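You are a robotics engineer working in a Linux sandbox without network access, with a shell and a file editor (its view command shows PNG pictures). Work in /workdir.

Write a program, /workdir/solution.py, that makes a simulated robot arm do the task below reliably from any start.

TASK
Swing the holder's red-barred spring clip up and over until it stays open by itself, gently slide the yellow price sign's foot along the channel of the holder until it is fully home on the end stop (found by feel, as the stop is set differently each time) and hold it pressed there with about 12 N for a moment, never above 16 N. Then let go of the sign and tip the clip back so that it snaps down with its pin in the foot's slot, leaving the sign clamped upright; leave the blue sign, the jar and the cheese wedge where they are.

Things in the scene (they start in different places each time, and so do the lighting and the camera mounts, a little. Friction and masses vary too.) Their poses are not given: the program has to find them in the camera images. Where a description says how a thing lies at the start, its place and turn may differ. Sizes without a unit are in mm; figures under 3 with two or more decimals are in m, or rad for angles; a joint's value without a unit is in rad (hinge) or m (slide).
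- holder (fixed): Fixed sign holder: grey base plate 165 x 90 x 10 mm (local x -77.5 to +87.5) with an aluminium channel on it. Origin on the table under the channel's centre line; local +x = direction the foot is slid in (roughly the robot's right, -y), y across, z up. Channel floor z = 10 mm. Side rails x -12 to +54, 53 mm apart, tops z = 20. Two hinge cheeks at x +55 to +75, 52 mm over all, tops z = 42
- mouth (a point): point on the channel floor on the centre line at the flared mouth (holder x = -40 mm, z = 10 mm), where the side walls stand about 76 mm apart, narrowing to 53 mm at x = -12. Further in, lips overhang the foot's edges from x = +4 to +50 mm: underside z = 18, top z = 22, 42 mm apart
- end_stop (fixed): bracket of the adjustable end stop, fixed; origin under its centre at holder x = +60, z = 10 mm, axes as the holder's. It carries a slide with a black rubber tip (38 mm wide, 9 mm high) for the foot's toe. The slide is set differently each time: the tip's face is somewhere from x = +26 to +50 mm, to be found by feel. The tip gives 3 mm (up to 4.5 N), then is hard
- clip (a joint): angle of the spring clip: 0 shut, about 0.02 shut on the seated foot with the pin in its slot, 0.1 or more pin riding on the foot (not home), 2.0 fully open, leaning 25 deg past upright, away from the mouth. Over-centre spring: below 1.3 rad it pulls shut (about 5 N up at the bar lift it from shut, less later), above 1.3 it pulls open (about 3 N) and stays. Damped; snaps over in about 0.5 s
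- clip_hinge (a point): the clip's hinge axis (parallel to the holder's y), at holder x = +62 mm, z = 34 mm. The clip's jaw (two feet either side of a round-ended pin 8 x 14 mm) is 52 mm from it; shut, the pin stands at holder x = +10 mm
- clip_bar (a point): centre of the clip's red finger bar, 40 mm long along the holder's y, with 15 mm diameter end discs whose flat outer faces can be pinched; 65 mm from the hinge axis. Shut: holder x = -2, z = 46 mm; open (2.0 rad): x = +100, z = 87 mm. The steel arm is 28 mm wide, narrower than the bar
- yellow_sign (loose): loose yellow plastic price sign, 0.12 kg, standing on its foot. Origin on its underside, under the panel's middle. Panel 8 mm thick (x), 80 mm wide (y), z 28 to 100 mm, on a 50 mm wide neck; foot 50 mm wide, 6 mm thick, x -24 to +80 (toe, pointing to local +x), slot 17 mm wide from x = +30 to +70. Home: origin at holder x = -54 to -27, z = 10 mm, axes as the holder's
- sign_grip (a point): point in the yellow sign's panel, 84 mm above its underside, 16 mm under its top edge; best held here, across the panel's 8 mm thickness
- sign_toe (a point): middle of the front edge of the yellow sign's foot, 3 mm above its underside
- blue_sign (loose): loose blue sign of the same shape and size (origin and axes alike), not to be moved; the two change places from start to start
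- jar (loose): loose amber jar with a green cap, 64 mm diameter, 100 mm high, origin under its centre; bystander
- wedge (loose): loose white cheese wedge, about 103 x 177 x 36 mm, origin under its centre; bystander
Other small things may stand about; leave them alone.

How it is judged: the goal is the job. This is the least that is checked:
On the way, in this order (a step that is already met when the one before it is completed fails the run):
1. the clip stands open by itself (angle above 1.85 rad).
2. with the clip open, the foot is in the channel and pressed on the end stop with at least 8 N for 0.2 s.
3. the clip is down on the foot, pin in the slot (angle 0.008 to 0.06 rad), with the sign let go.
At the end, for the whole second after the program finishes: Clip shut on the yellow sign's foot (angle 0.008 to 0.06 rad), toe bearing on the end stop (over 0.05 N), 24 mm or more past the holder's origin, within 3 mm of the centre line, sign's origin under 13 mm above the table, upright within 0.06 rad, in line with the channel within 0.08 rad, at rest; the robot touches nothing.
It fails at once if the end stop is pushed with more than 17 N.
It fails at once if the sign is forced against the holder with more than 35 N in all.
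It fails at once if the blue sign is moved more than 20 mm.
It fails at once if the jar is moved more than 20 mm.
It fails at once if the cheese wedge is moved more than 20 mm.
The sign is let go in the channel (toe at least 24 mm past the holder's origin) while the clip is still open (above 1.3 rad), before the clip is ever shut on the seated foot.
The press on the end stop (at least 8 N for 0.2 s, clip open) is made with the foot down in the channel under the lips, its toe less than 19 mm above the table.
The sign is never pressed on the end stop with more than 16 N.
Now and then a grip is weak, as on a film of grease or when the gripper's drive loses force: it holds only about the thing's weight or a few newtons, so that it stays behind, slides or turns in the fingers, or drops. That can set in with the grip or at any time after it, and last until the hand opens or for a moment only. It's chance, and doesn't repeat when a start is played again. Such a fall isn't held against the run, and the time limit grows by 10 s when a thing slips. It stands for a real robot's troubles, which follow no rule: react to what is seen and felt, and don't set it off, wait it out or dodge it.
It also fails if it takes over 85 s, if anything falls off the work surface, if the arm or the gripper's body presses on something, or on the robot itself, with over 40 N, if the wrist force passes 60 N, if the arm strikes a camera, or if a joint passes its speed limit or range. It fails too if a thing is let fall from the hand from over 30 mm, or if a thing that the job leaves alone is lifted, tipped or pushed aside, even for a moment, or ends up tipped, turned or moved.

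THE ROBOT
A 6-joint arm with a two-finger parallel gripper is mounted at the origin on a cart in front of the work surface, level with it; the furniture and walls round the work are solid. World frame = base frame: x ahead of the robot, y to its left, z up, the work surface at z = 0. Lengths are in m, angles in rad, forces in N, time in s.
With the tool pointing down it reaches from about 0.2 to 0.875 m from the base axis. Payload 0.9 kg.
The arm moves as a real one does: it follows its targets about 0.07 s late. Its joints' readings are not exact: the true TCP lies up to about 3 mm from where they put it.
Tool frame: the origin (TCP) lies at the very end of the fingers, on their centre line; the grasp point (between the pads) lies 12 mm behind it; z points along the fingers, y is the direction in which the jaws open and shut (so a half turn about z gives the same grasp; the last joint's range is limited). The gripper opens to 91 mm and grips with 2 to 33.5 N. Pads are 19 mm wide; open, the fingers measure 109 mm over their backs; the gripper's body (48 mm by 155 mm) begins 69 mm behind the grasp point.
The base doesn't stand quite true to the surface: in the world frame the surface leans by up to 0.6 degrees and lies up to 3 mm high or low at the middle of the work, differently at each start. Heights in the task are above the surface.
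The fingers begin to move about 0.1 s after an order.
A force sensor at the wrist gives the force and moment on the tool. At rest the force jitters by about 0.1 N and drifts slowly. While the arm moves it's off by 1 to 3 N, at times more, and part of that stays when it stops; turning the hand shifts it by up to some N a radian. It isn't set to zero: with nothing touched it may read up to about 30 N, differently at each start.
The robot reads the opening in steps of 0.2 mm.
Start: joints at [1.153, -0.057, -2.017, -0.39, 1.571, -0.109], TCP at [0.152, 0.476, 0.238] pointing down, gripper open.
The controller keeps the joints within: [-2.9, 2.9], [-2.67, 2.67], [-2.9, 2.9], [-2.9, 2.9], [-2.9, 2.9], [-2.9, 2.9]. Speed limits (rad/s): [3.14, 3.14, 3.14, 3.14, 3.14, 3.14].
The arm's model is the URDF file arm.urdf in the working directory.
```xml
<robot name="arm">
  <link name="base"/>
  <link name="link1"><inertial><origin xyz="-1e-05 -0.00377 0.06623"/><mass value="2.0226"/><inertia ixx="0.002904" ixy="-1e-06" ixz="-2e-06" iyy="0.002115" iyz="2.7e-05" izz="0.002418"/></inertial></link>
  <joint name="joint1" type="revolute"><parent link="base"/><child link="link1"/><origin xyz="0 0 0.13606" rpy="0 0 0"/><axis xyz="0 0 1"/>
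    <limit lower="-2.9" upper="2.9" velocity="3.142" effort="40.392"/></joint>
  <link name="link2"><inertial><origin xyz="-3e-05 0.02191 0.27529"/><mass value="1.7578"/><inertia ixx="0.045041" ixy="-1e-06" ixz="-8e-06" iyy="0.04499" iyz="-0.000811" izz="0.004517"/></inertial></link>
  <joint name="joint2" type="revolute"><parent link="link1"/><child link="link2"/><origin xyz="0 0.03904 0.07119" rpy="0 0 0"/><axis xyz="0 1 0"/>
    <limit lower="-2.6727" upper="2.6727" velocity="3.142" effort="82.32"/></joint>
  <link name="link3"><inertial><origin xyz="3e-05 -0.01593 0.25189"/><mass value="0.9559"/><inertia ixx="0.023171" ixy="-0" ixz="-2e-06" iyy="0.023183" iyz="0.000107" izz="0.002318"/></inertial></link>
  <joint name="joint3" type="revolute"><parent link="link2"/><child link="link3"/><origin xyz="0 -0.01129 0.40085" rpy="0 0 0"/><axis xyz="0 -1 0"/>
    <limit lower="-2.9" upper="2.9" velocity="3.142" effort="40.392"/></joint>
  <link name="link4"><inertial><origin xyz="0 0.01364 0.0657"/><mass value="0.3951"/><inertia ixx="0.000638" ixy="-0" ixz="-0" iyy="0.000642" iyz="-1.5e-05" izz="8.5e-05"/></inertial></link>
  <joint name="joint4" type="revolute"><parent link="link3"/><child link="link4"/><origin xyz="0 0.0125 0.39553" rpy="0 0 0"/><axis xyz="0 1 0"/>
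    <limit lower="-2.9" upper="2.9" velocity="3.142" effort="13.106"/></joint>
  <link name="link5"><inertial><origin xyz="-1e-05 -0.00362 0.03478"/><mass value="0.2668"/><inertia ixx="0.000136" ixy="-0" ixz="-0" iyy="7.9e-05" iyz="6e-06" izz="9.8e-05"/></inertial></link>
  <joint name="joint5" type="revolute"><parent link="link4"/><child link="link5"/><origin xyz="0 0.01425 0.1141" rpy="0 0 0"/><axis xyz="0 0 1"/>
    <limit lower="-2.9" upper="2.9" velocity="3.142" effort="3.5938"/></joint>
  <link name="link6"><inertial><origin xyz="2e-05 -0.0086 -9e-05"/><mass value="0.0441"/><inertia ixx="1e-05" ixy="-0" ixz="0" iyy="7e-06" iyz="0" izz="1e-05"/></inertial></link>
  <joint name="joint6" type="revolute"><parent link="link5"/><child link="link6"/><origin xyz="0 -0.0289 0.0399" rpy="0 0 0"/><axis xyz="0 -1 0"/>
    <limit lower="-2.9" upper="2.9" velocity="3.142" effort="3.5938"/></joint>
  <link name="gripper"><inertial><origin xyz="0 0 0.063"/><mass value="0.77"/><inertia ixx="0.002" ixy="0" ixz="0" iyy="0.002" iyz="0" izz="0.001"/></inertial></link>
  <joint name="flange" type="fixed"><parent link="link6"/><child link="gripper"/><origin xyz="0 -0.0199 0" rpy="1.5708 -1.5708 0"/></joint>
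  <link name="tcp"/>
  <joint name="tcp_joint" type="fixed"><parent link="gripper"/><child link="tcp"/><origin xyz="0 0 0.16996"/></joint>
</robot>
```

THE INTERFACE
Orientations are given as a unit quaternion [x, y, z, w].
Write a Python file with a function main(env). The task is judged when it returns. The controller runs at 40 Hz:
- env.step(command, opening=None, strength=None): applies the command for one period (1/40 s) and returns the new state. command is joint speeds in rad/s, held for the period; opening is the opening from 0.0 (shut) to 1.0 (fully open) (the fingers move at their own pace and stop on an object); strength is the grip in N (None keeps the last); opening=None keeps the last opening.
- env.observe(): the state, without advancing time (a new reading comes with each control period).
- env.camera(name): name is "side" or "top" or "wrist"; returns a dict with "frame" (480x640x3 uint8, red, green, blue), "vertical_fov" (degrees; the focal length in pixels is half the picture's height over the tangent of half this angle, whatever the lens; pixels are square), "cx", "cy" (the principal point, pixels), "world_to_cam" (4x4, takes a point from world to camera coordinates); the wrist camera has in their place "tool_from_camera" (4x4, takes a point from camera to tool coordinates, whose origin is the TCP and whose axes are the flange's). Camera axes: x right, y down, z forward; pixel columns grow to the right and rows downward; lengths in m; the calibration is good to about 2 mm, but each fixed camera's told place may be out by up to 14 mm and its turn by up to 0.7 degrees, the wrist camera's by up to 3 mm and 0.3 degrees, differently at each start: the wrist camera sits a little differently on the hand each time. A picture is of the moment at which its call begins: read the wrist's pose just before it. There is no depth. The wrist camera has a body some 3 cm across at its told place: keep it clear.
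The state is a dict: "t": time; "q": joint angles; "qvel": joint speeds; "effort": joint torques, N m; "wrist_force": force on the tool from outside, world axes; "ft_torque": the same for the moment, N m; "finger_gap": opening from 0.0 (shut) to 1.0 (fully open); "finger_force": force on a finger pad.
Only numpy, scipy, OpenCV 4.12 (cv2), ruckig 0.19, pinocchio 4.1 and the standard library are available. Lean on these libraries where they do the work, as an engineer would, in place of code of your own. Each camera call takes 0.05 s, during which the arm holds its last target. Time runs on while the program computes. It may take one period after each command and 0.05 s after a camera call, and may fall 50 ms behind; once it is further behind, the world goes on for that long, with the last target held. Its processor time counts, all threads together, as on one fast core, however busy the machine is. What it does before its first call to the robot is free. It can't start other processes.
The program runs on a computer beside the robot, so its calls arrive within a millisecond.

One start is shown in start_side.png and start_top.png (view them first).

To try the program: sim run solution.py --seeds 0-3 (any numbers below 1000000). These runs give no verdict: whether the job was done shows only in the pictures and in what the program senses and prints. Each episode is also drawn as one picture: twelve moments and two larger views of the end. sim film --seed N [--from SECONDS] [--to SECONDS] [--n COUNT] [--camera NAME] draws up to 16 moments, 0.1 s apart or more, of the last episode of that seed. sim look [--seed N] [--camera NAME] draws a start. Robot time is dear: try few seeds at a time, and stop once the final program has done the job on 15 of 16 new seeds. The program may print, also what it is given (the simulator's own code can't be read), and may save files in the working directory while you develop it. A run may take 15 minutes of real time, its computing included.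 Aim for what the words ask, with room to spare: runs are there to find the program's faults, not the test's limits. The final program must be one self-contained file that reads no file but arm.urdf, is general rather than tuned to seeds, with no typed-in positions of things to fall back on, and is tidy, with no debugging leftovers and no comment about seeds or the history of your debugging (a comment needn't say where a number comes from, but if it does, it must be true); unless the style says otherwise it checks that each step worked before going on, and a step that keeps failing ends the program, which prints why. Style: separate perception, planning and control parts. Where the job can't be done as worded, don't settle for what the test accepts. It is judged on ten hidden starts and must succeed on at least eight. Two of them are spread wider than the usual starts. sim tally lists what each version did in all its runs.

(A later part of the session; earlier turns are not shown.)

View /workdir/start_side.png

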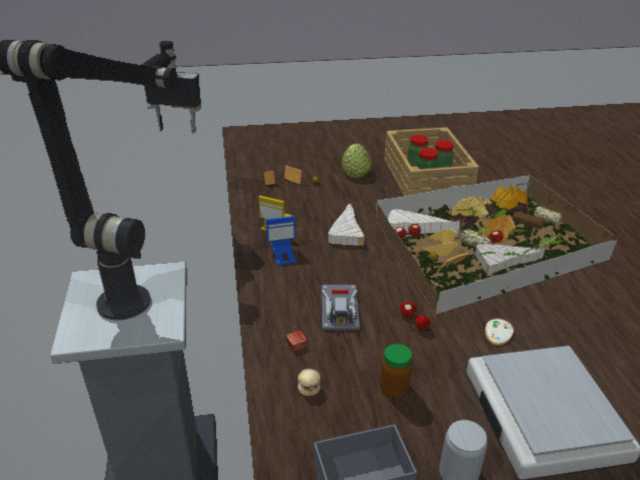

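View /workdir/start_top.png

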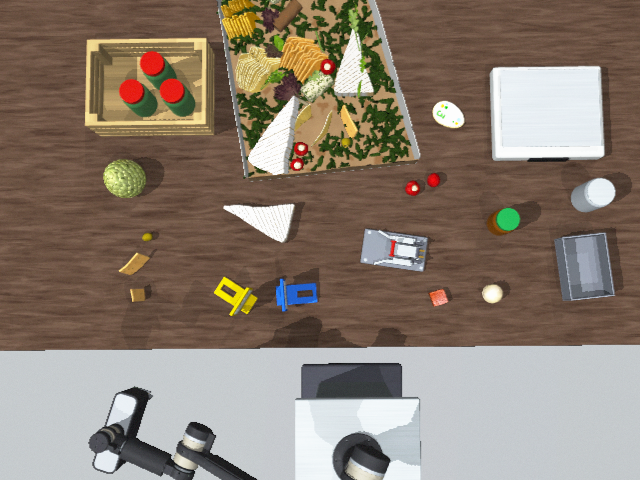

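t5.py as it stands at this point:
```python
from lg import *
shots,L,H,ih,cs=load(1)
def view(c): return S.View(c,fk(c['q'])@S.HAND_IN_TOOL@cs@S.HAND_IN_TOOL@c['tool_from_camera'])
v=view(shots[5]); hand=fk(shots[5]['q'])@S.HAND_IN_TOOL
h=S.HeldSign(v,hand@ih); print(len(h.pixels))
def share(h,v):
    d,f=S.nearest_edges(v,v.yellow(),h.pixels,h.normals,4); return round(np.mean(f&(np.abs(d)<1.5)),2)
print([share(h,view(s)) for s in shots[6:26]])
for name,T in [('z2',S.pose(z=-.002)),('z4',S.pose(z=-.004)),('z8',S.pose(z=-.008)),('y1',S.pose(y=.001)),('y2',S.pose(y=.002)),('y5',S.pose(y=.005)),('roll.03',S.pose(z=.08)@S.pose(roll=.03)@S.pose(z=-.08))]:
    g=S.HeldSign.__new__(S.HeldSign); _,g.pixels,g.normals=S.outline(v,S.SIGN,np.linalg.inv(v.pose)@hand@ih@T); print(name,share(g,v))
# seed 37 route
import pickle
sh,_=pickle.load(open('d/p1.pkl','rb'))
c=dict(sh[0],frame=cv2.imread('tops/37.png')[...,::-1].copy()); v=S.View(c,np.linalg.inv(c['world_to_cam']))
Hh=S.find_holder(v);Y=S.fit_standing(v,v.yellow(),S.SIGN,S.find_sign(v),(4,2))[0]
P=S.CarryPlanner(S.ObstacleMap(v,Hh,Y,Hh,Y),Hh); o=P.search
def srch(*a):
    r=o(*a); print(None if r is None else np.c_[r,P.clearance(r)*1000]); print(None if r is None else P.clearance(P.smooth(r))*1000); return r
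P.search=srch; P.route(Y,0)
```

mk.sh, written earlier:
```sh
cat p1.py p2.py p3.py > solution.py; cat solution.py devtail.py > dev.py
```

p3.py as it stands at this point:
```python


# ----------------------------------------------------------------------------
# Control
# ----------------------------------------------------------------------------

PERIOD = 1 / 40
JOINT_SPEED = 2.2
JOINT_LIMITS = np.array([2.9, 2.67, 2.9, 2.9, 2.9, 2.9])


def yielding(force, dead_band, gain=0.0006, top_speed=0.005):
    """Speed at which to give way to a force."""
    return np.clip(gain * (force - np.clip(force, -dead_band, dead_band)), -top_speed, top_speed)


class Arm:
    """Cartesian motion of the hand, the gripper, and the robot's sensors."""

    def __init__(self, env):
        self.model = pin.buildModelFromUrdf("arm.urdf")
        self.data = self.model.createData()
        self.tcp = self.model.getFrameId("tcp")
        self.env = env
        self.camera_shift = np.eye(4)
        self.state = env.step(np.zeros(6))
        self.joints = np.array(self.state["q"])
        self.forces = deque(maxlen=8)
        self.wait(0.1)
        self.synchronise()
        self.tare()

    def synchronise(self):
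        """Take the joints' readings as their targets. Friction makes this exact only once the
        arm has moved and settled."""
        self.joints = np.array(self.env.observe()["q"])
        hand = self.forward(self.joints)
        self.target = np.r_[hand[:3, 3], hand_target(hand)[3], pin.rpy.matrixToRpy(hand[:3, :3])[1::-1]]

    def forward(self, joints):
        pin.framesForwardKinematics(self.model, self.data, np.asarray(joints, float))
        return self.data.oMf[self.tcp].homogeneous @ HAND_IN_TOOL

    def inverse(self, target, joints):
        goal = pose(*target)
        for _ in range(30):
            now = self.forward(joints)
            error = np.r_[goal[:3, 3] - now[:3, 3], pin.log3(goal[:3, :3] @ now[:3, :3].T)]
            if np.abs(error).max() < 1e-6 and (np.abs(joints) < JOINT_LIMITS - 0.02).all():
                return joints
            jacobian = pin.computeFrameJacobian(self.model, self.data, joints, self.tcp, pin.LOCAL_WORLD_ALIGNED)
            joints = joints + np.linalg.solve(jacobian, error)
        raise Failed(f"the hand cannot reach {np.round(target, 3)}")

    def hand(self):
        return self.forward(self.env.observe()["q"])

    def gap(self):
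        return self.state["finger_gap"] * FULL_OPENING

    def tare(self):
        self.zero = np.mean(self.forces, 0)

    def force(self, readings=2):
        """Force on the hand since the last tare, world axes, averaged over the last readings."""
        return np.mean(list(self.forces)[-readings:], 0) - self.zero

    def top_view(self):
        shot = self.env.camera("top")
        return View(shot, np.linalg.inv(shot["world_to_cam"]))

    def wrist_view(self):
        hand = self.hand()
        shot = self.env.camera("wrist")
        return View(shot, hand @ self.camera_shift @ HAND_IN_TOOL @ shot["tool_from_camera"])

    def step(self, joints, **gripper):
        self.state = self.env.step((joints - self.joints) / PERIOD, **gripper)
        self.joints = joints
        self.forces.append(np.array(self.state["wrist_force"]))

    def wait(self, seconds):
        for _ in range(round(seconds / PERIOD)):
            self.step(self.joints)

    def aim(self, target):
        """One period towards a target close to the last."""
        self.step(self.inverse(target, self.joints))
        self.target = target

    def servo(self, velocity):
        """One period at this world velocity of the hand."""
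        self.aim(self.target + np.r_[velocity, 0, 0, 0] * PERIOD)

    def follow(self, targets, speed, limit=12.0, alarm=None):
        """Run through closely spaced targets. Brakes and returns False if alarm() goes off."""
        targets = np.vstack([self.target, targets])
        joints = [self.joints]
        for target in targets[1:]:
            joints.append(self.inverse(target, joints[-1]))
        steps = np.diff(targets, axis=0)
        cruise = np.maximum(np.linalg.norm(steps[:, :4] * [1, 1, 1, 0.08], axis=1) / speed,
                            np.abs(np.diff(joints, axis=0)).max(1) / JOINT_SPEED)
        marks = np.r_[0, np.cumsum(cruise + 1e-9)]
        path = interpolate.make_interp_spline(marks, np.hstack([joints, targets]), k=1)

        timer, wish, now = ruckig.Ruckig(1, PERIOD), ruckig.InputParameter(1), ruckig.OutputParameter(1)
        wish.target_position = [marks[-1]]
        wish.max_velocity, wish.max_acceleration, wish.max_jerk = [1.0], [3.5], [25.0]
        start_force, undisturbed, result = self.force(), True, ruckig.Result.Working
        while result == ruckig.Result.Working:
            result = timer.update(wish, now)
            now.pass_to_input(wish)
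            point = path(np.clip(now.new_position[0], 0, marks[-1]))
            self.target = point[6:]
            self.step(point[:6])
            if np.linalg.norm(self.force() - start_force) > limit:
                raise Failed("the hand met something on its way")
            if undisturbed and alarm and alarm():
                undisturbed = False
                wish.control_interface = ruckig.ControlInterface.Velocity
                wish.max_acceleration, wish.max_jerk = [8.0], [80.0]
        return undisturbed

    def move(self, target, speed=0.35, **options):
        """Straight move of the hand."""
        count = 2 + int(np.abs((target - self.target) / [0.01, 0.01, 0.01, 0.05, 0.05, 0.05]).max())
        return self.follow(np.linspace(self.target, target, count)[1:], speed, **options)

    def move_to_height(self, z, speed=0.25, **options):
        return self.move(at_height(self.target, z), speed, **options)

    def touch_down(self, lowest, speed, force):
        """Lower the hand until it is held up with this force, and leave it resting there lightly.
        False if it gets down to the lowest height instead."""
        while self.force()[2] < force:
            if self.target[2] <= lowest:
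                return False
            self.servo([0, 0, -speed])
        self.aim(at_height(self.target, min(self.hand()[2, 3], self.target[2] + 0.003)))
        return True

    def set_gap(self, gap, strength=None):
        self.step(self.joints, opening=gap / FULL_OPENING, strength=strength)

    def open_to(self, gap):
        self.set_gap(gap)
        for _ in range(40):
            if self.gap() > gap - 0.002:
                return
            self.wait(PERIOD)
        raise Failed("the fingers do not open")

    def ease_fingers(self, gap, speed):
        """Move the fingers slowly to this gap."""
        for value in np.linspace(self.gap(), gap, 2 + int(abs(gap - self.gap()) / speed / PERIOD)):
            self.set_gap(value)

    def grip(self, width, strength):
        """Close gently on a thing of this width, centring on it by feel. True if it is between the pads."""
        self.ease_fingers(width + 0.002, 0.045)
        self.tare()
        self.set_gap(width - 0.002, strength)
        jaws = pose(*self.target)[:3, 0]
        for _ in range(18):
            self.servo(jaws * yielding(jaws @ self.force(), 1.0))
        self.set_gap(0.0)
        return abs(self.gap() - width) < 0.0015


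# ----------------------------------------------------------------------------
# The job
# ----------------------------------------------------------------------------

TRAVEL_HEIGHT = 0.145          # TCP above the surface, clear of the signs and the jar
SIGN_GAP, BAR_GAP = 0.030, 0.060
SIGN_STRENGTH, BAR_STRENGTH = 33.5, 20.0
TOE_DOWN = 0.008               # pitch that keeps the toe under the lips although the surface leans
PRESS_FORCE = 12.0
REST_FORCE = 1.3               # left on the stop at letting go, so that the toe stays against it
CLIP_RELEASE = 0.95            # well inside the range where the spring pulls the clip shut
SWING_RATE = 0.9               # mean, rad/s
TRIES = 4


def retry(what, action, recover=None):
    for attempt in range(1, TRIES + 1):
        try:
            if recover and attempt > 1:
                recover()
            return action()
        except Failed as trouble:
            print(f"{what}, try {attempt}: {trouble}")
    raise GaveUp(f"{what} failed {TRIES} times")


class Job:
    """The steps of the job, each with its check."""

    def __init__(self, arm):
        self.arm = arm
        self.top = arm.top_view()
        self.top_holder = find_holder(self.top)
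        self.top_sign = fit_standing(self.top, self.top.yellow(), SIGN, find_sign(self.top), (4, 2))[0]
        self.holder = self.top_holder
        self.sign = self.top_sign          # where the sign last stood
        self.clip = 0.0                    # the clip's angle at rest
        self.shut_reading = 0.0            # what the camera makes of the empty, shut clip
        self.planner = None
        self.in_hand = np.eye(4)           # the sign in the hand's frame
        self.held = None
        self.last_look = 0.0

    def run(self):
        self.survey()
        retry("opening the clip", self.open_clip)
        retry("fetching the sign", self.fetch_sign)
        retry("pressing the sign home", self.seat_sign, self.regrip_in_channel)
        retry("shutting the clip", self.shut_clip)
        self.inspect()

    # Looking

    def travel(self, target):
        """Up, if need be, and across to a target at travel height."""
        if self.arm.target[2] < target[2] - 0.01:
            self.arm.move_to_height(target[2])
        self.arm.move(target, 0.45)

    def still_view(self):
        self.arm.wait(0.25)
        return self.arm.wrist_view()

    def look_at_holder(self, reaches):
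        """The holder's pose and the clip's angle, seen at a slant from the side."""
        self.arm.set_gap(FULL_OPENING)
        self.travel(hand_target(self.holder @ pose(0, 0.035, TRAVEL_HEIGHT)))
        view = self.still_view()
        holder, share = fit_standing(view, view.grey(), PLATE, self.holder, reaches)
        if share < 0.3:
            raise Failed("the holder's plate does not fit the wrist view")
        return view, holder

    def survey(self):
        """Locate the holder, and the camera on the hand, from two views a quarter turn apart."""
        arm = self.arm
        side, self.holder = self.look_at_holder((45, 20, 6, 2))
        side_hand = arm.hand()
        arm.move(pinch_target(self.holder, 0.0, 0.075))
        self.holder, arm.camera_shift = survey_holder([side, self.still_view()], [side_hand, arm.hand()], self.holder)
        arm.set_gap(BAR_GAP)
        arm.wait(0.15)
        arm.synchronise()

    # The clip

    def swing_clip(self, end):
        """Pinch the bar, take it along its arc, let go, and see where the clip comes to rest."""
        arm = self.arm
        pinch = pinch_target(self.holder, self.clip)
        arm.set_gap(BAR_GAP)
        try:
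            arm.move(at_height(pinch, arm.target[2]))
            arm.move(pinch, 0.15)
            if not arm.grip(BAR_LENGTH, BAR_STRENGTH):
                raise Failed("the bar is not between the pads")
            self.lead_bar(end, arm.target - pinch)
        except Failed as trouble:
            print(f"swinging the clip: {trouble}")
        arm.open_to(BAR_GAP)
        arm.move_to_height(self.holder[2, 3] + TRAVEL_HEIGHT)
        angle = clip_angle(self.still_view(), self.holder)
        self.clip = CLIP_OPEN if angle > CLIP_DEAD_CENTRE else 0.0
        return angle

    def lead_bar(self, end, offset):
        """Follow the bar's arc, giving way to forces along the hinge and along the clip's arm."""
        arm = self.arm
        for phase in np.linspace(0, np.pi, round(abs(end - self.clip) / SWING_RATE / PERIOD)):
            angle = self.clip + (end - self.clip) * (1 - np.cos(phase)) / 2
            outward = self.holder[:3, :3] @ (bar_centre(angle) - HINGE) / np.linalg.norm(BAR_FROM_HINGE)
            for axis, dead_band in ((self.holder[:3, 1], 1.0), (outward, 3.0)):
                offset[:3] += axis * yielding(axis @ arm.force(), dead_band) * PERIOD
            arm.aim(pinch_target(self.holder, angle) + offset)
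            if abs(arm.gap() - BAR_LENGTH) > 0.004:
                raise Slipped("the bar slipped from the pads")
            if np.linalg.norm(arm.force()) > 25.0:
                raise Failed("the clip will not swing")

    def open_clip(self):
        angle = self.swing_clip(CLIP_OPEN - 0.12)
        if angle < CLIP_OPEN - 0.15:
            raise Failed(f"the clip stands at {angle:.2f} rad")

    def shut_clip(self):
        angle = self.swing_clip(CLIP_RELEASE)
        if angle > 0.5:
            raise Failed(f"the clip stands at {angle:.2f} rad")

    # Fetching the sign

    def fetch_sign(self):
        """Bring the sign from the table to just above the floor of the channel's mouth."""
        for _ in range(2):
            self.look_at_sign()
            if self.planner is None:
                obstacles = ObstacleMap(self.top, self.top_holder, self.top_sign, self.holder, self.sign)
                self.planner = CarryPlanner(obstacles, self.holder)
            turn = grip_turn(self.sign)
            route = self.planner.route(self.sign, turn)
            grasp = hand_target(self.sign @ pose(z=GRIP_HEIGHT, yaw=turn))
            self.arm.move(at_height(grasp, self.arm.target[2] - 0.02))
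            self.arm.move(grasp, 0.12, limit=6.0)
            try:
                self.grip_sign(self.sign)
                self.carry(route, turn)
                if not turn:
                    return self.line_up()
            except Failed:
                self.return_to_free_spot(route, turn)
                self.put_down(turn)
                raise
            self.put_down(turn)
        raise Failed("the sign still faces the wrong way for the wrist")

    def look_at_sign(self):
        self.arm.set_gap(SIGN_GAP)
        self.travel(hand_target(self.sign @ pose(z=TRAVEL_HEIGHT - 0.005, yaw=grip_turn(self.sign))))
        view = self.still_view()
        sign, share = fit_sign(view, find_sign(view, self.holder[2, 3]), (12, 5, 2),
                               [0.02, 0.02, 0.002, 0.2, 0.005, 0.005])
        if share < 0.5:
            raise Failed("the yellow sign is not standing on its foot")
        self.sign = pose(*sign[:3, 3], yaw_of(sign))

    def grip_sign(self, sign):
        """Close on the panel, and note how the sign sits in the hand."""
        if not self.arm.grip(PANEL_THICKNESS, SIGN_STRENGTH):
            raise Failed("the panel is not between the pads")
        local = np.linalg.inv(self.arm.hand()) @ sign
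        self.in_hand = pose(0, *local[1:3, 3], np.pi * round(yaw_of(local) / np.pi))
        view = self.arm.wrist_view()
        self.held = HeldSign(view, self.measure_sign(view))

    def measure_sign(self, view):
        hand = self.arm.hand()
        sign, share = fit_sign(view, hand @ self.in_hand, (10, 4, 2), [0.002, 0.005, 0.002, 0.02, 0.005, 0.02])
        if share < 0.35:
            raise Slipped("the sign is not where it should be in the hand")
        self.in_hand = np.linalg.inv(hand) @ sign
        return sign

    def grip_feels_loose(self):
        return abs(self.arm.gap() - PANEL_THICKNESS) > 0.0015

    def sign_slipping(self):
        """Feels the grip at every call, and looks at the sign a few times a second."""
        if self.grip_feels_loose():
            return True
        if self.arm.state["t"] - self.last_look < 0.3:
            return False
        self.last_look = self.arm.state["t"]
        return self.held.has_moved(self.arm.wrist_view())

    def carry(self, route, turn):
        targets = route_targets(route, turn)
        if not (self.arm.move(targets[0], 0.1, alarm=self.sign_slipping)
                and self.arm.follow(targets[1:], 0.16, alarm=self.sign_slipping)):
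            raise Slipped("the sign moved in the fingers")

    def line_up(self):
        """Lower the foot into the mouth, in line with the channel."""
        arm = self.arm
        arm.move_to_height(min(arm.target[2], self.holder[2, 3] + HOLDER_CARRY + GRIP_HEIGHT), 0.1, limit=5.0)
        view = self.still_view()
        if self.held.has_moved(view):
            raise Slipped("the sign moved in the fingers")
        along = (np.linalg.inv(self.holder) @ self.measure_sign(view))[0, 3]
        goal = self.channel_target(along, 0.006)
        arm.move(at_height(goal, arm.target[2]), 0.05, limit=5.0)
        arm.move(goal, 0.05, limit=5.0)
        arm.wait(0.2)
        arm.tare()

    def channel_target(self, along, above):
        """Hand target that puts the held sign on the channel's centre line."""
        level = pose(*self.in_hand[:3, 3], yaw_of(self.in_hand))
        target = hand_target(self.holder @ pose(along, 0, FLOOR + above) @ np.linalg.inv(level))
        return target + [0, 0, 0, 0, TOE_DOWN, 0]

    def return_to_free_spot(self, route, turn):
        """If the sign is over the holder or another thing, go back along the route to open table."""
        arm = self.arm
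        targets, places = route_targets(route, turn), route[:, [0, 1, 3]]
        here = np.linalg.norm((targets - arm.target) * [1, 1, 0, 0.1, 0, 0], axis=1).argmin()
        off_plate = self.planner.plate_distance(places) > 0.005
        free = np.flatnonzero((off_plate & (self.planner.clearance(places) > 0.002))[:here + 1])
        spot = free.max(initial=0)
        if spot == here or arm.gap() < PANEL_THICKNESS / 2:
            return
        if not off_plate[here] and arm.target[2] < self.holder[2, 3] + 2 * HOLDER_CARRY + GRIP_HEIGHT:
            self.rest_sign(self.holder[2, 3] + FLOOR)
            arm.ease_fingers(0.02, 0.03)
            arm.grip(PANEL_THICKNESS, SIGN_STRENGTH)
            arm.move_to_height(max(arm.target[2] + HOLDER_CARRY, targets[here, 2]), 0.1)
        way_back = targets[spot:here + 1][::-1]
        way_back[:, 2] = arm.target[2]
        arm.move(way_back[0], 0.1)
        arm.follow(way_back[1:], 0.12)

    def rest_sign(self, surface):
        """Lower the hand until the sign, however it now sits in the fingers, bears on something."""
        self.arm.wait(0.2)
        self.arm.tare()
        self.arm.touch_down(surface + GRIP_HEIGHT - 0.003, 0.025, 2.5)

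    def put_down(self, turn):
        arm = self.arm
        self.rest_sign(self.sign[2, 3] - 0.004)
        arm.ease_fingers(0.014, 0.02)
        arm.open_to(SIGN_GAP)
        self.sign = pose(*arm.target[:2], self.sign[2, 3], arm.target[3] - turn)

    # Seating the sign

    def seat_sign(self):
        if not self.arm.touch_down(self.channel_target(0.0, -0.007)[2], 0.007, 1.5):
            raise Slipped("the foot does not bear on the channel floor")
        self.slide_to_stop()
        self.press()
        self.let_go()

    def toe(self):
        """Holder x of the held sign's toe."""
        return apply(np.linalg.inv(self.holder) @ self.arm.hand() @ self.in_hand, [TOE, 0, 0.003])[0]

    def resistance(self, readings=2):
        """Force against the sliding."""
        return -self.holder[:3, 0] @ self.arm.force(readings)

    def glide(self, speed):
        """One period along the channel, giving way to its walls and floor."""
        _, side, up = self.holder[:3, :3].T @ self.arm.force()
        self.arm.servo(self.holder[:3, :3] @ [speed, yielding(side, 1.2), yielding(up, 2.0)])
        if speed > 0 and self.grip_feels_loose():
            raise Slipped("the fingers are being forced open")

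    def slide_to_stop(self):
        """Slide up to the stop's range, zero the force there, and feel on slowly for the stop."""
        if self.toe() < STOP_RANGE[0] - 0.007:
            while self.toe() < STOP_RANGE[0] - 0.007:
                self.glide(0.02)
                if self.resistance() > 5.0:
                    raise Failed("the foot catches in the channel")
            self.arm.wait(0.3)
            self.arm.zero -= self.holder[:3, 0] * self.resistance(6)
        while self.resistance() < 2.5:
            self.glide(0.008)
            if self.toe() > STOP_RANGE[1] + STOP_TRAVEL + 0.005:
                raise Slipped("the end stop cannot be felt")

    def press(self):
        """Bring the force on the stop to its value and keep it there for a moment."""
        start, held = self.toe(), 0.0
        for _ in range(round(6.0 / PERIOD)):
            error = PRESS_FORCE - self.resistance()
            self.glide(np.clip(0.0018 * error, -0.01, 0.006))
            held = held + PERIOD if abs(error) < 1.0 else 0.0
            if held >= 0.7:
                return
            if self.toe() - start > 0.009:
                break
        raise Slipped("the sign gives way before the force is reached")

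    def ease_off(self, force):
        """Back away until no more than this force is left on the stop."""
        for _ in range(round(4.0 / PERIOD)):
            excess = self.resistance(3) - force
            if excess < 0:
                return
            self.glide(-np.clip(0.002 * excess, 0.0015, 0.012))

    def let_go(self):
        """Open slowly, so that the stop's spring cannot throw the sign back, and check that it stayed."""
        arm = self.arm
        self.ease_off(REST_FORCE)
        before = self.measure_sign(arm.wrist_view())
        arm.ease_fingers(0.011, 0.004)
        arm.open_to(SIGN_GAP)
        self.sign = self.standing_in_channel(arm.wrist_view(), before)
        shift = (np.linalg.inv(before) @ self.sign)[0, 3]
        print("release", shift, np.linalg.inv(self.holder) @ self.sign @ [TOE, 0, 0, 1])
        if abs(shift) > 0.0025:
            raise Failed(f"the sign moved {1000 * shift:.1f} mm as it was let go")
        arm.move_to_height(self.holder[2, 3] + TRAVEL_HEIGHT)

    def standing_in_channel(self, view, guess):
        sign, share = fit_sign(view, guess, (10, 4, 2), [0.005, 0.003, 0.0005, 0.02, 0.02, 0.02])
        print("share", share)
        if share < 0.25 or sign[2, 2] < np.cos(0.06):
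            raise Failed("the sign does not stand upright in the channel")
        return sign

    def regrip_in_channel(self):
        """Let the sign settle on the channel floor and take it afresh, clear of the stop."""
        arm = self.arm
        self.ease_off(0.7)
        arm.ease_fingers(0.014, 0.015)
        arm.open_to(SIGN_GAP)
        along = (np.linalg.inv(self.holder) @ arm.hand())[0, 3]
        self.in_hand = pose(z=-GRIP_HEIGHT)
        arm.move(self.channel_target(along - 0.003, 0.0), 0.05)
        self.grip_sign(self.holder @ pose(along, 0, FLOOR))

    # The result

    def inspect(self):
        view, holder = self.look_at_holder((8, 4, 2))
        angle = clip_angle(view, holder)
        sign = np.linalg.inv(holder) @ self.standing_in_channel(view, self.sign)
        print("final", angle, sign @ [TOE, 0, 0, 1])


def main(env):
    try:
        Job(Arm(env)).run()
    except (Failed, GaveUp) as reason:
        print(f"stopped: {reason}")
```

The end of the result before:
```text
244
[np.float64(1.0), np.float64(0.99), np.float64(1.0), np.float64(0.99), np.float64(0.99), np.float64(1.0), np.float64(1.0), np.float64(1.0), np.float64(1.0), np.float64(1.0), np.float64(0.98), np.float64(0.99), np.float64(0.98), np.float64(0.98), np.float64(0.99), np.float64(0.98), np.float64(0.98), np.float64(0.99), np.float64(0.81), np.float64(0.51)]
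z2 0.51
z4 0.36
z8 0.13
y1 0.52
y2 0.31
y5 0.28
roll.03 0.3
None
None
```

```bash
cd /workdir; cat >> t5.py <<'E'
def srch(nodes,free,cost,start,goals):
    print(nodes.shape,free[start],free[goals],nodes[start],nodes[goals],nodes[0,0,0],nodes[-1,-1,-1])
    from scipy import ndimage
    lab,n=ndimage.label(free); print(lab[start],lab[goals])
    cv2.imwrite('m.png',np.hstack([cv2.resize(np.clip(P.obstacles.distance*5000,0,255).astype(np.uint8)[::-1,::-1],(1200,640)),cv2.resize((free.any(2)*255).astype(np.uint8)[::-1,::-1],(600,640),interpolation=0)]))
P.search=srch; P.route(Y,0)
E
python3 t5.py | tail -2
```

View /workdir/m.png

```text
(40, 60, 13, 3) True [ True] [ 0.45  0.46 -2.40] [[ 0.42 -0.03 -1.35]] [ 0.19 -0.16 -3.45] [ 0.68  0.58 -0.31]
2 [ 1]
```

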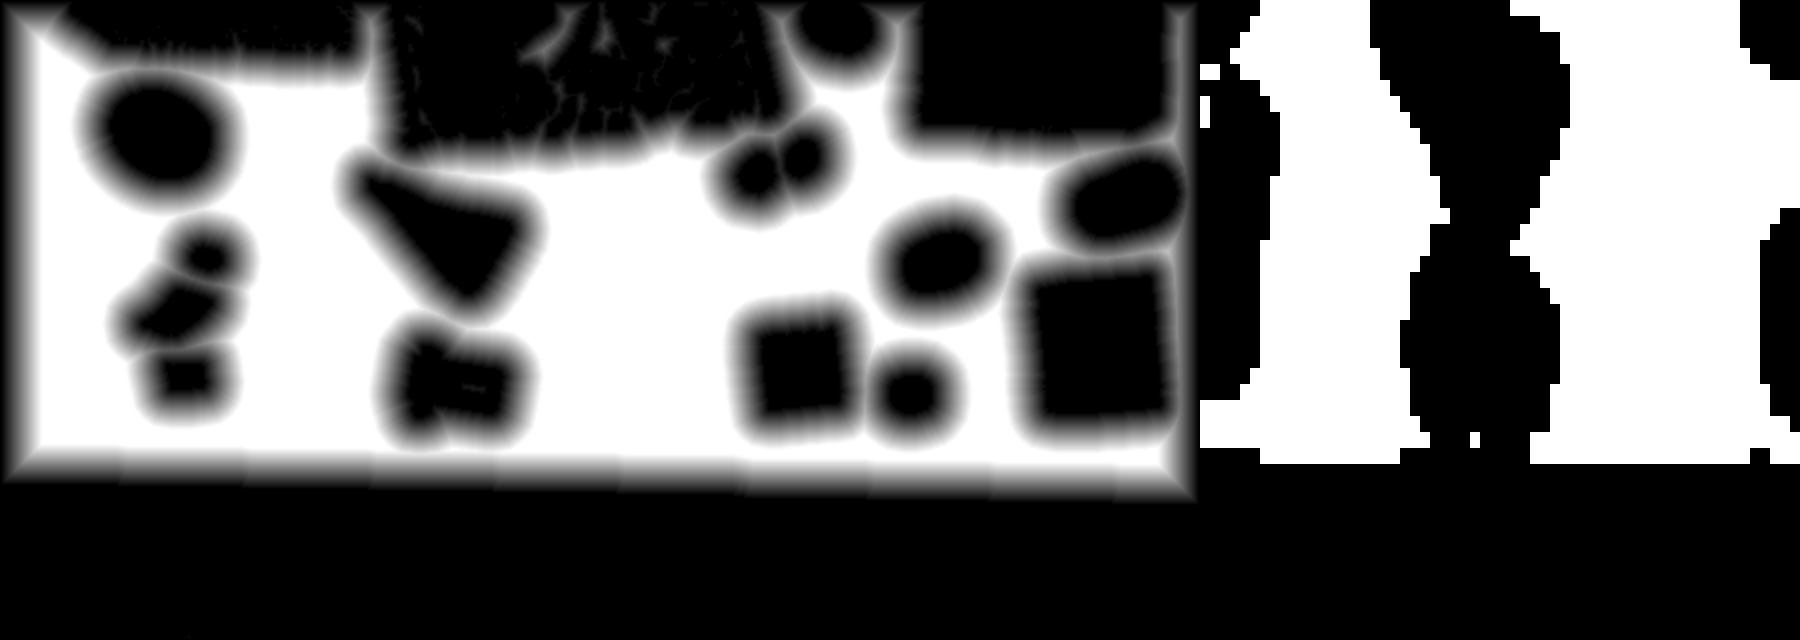

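```bash
cd /workdir; python3 - <<'E'
s=open('p3.py').read()
s=s.replace('''        arm.set_gap(BAR_GAP)
        arm.wait(0.15)
''','''        self.shut_reading = clip_angle(side, fit_standing(side, side.grey(), PLATE, self.holder, (10, 4, 2))[0])
        arm.set_gap(BAR_GAP)
        arm.wait(0.15)
''').replace('print("final", angle,','print("final", angle, self.shut_reading,')
open('p3.py','w').write(s)
E
sh mk.sh; cp dev.py dev2.py; cat >> dev2.py <<'E'

_sic=Job.standing_in_channel
def creep(self,view,guess):
    r=_sic(self,view,guess)
    if self.clip>1:
        self.saved=self.arm.target.copy()
        for i in range(3):
            self.arm.wait(2.0); self.arm.wrist_view()
    return r
Job.standing_in_channel=creep
_ins=Job.inspect
def back(self):
    _ins(self)
    self.arm.set_gap(SIGN_GAP); self.arm.move(at_height(self.saved,self.arm.target[2])); self.arm.wait(.6)
    self.arm.move(self.saved,0.1); self.arm.wait(1.0); self.arm.wrist_view(); self.arm.move_to_height(0.15)
Job.inspect=back
_tz=Job.resistance
def res(self,readings=2):
    if readings==6: self.arm.wrist_view()
    return _tz(self,readings)
Job.resistance=res
E
sim run dev2.py --seeds 7; sim run dev.py --seeds 39
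```

```text
seed 7: ran (66.84 s, 0.52 s of it while the program computed)
  peaks (forces smoothed over 0.04 s; joint_speed as a share of its limit): {'wrist_N': 19.47, 'joint_speed': 0.71}
  printed:
    fetching the sign, try 1: the sign moved in the fingers
    share 0.5815384615384616
    release -0.0006329721701186786 [0.0458 0.0019 0.0096 1.    ]
    share 0.5023474178403756
    final 0.04500000000000012 8.326672684688674e-17 [ 0.0449 -0.0011  0.0088  1.    ]
    program end 65.35
    log 2
seed 7 drawn, picture: /workdir/pics/film_5_7.png
1 run
seed 39: ran (39.8 s, 0.38 s of it while the program computed)
  peaks (forces smoothed over 0.04 s; joint_speed as a share of its limit): {'wrist_N': 17.2, 'joint_speed': 0.71}
  printed:
    share 0.5111821086261981
    release -0.0011176448216742574 [0.049  0.0009 0.0109 1.    ]
    share 0.3867924528301887
    final 0.05000000000000013 0.005000000000000088 [ 0.0486 -0.0019  0.0106  1.    ]
    program end 38.4417
    log 3
seed 39 drawn, picture: /workdir/pics/film_6_39.png
1 run
```

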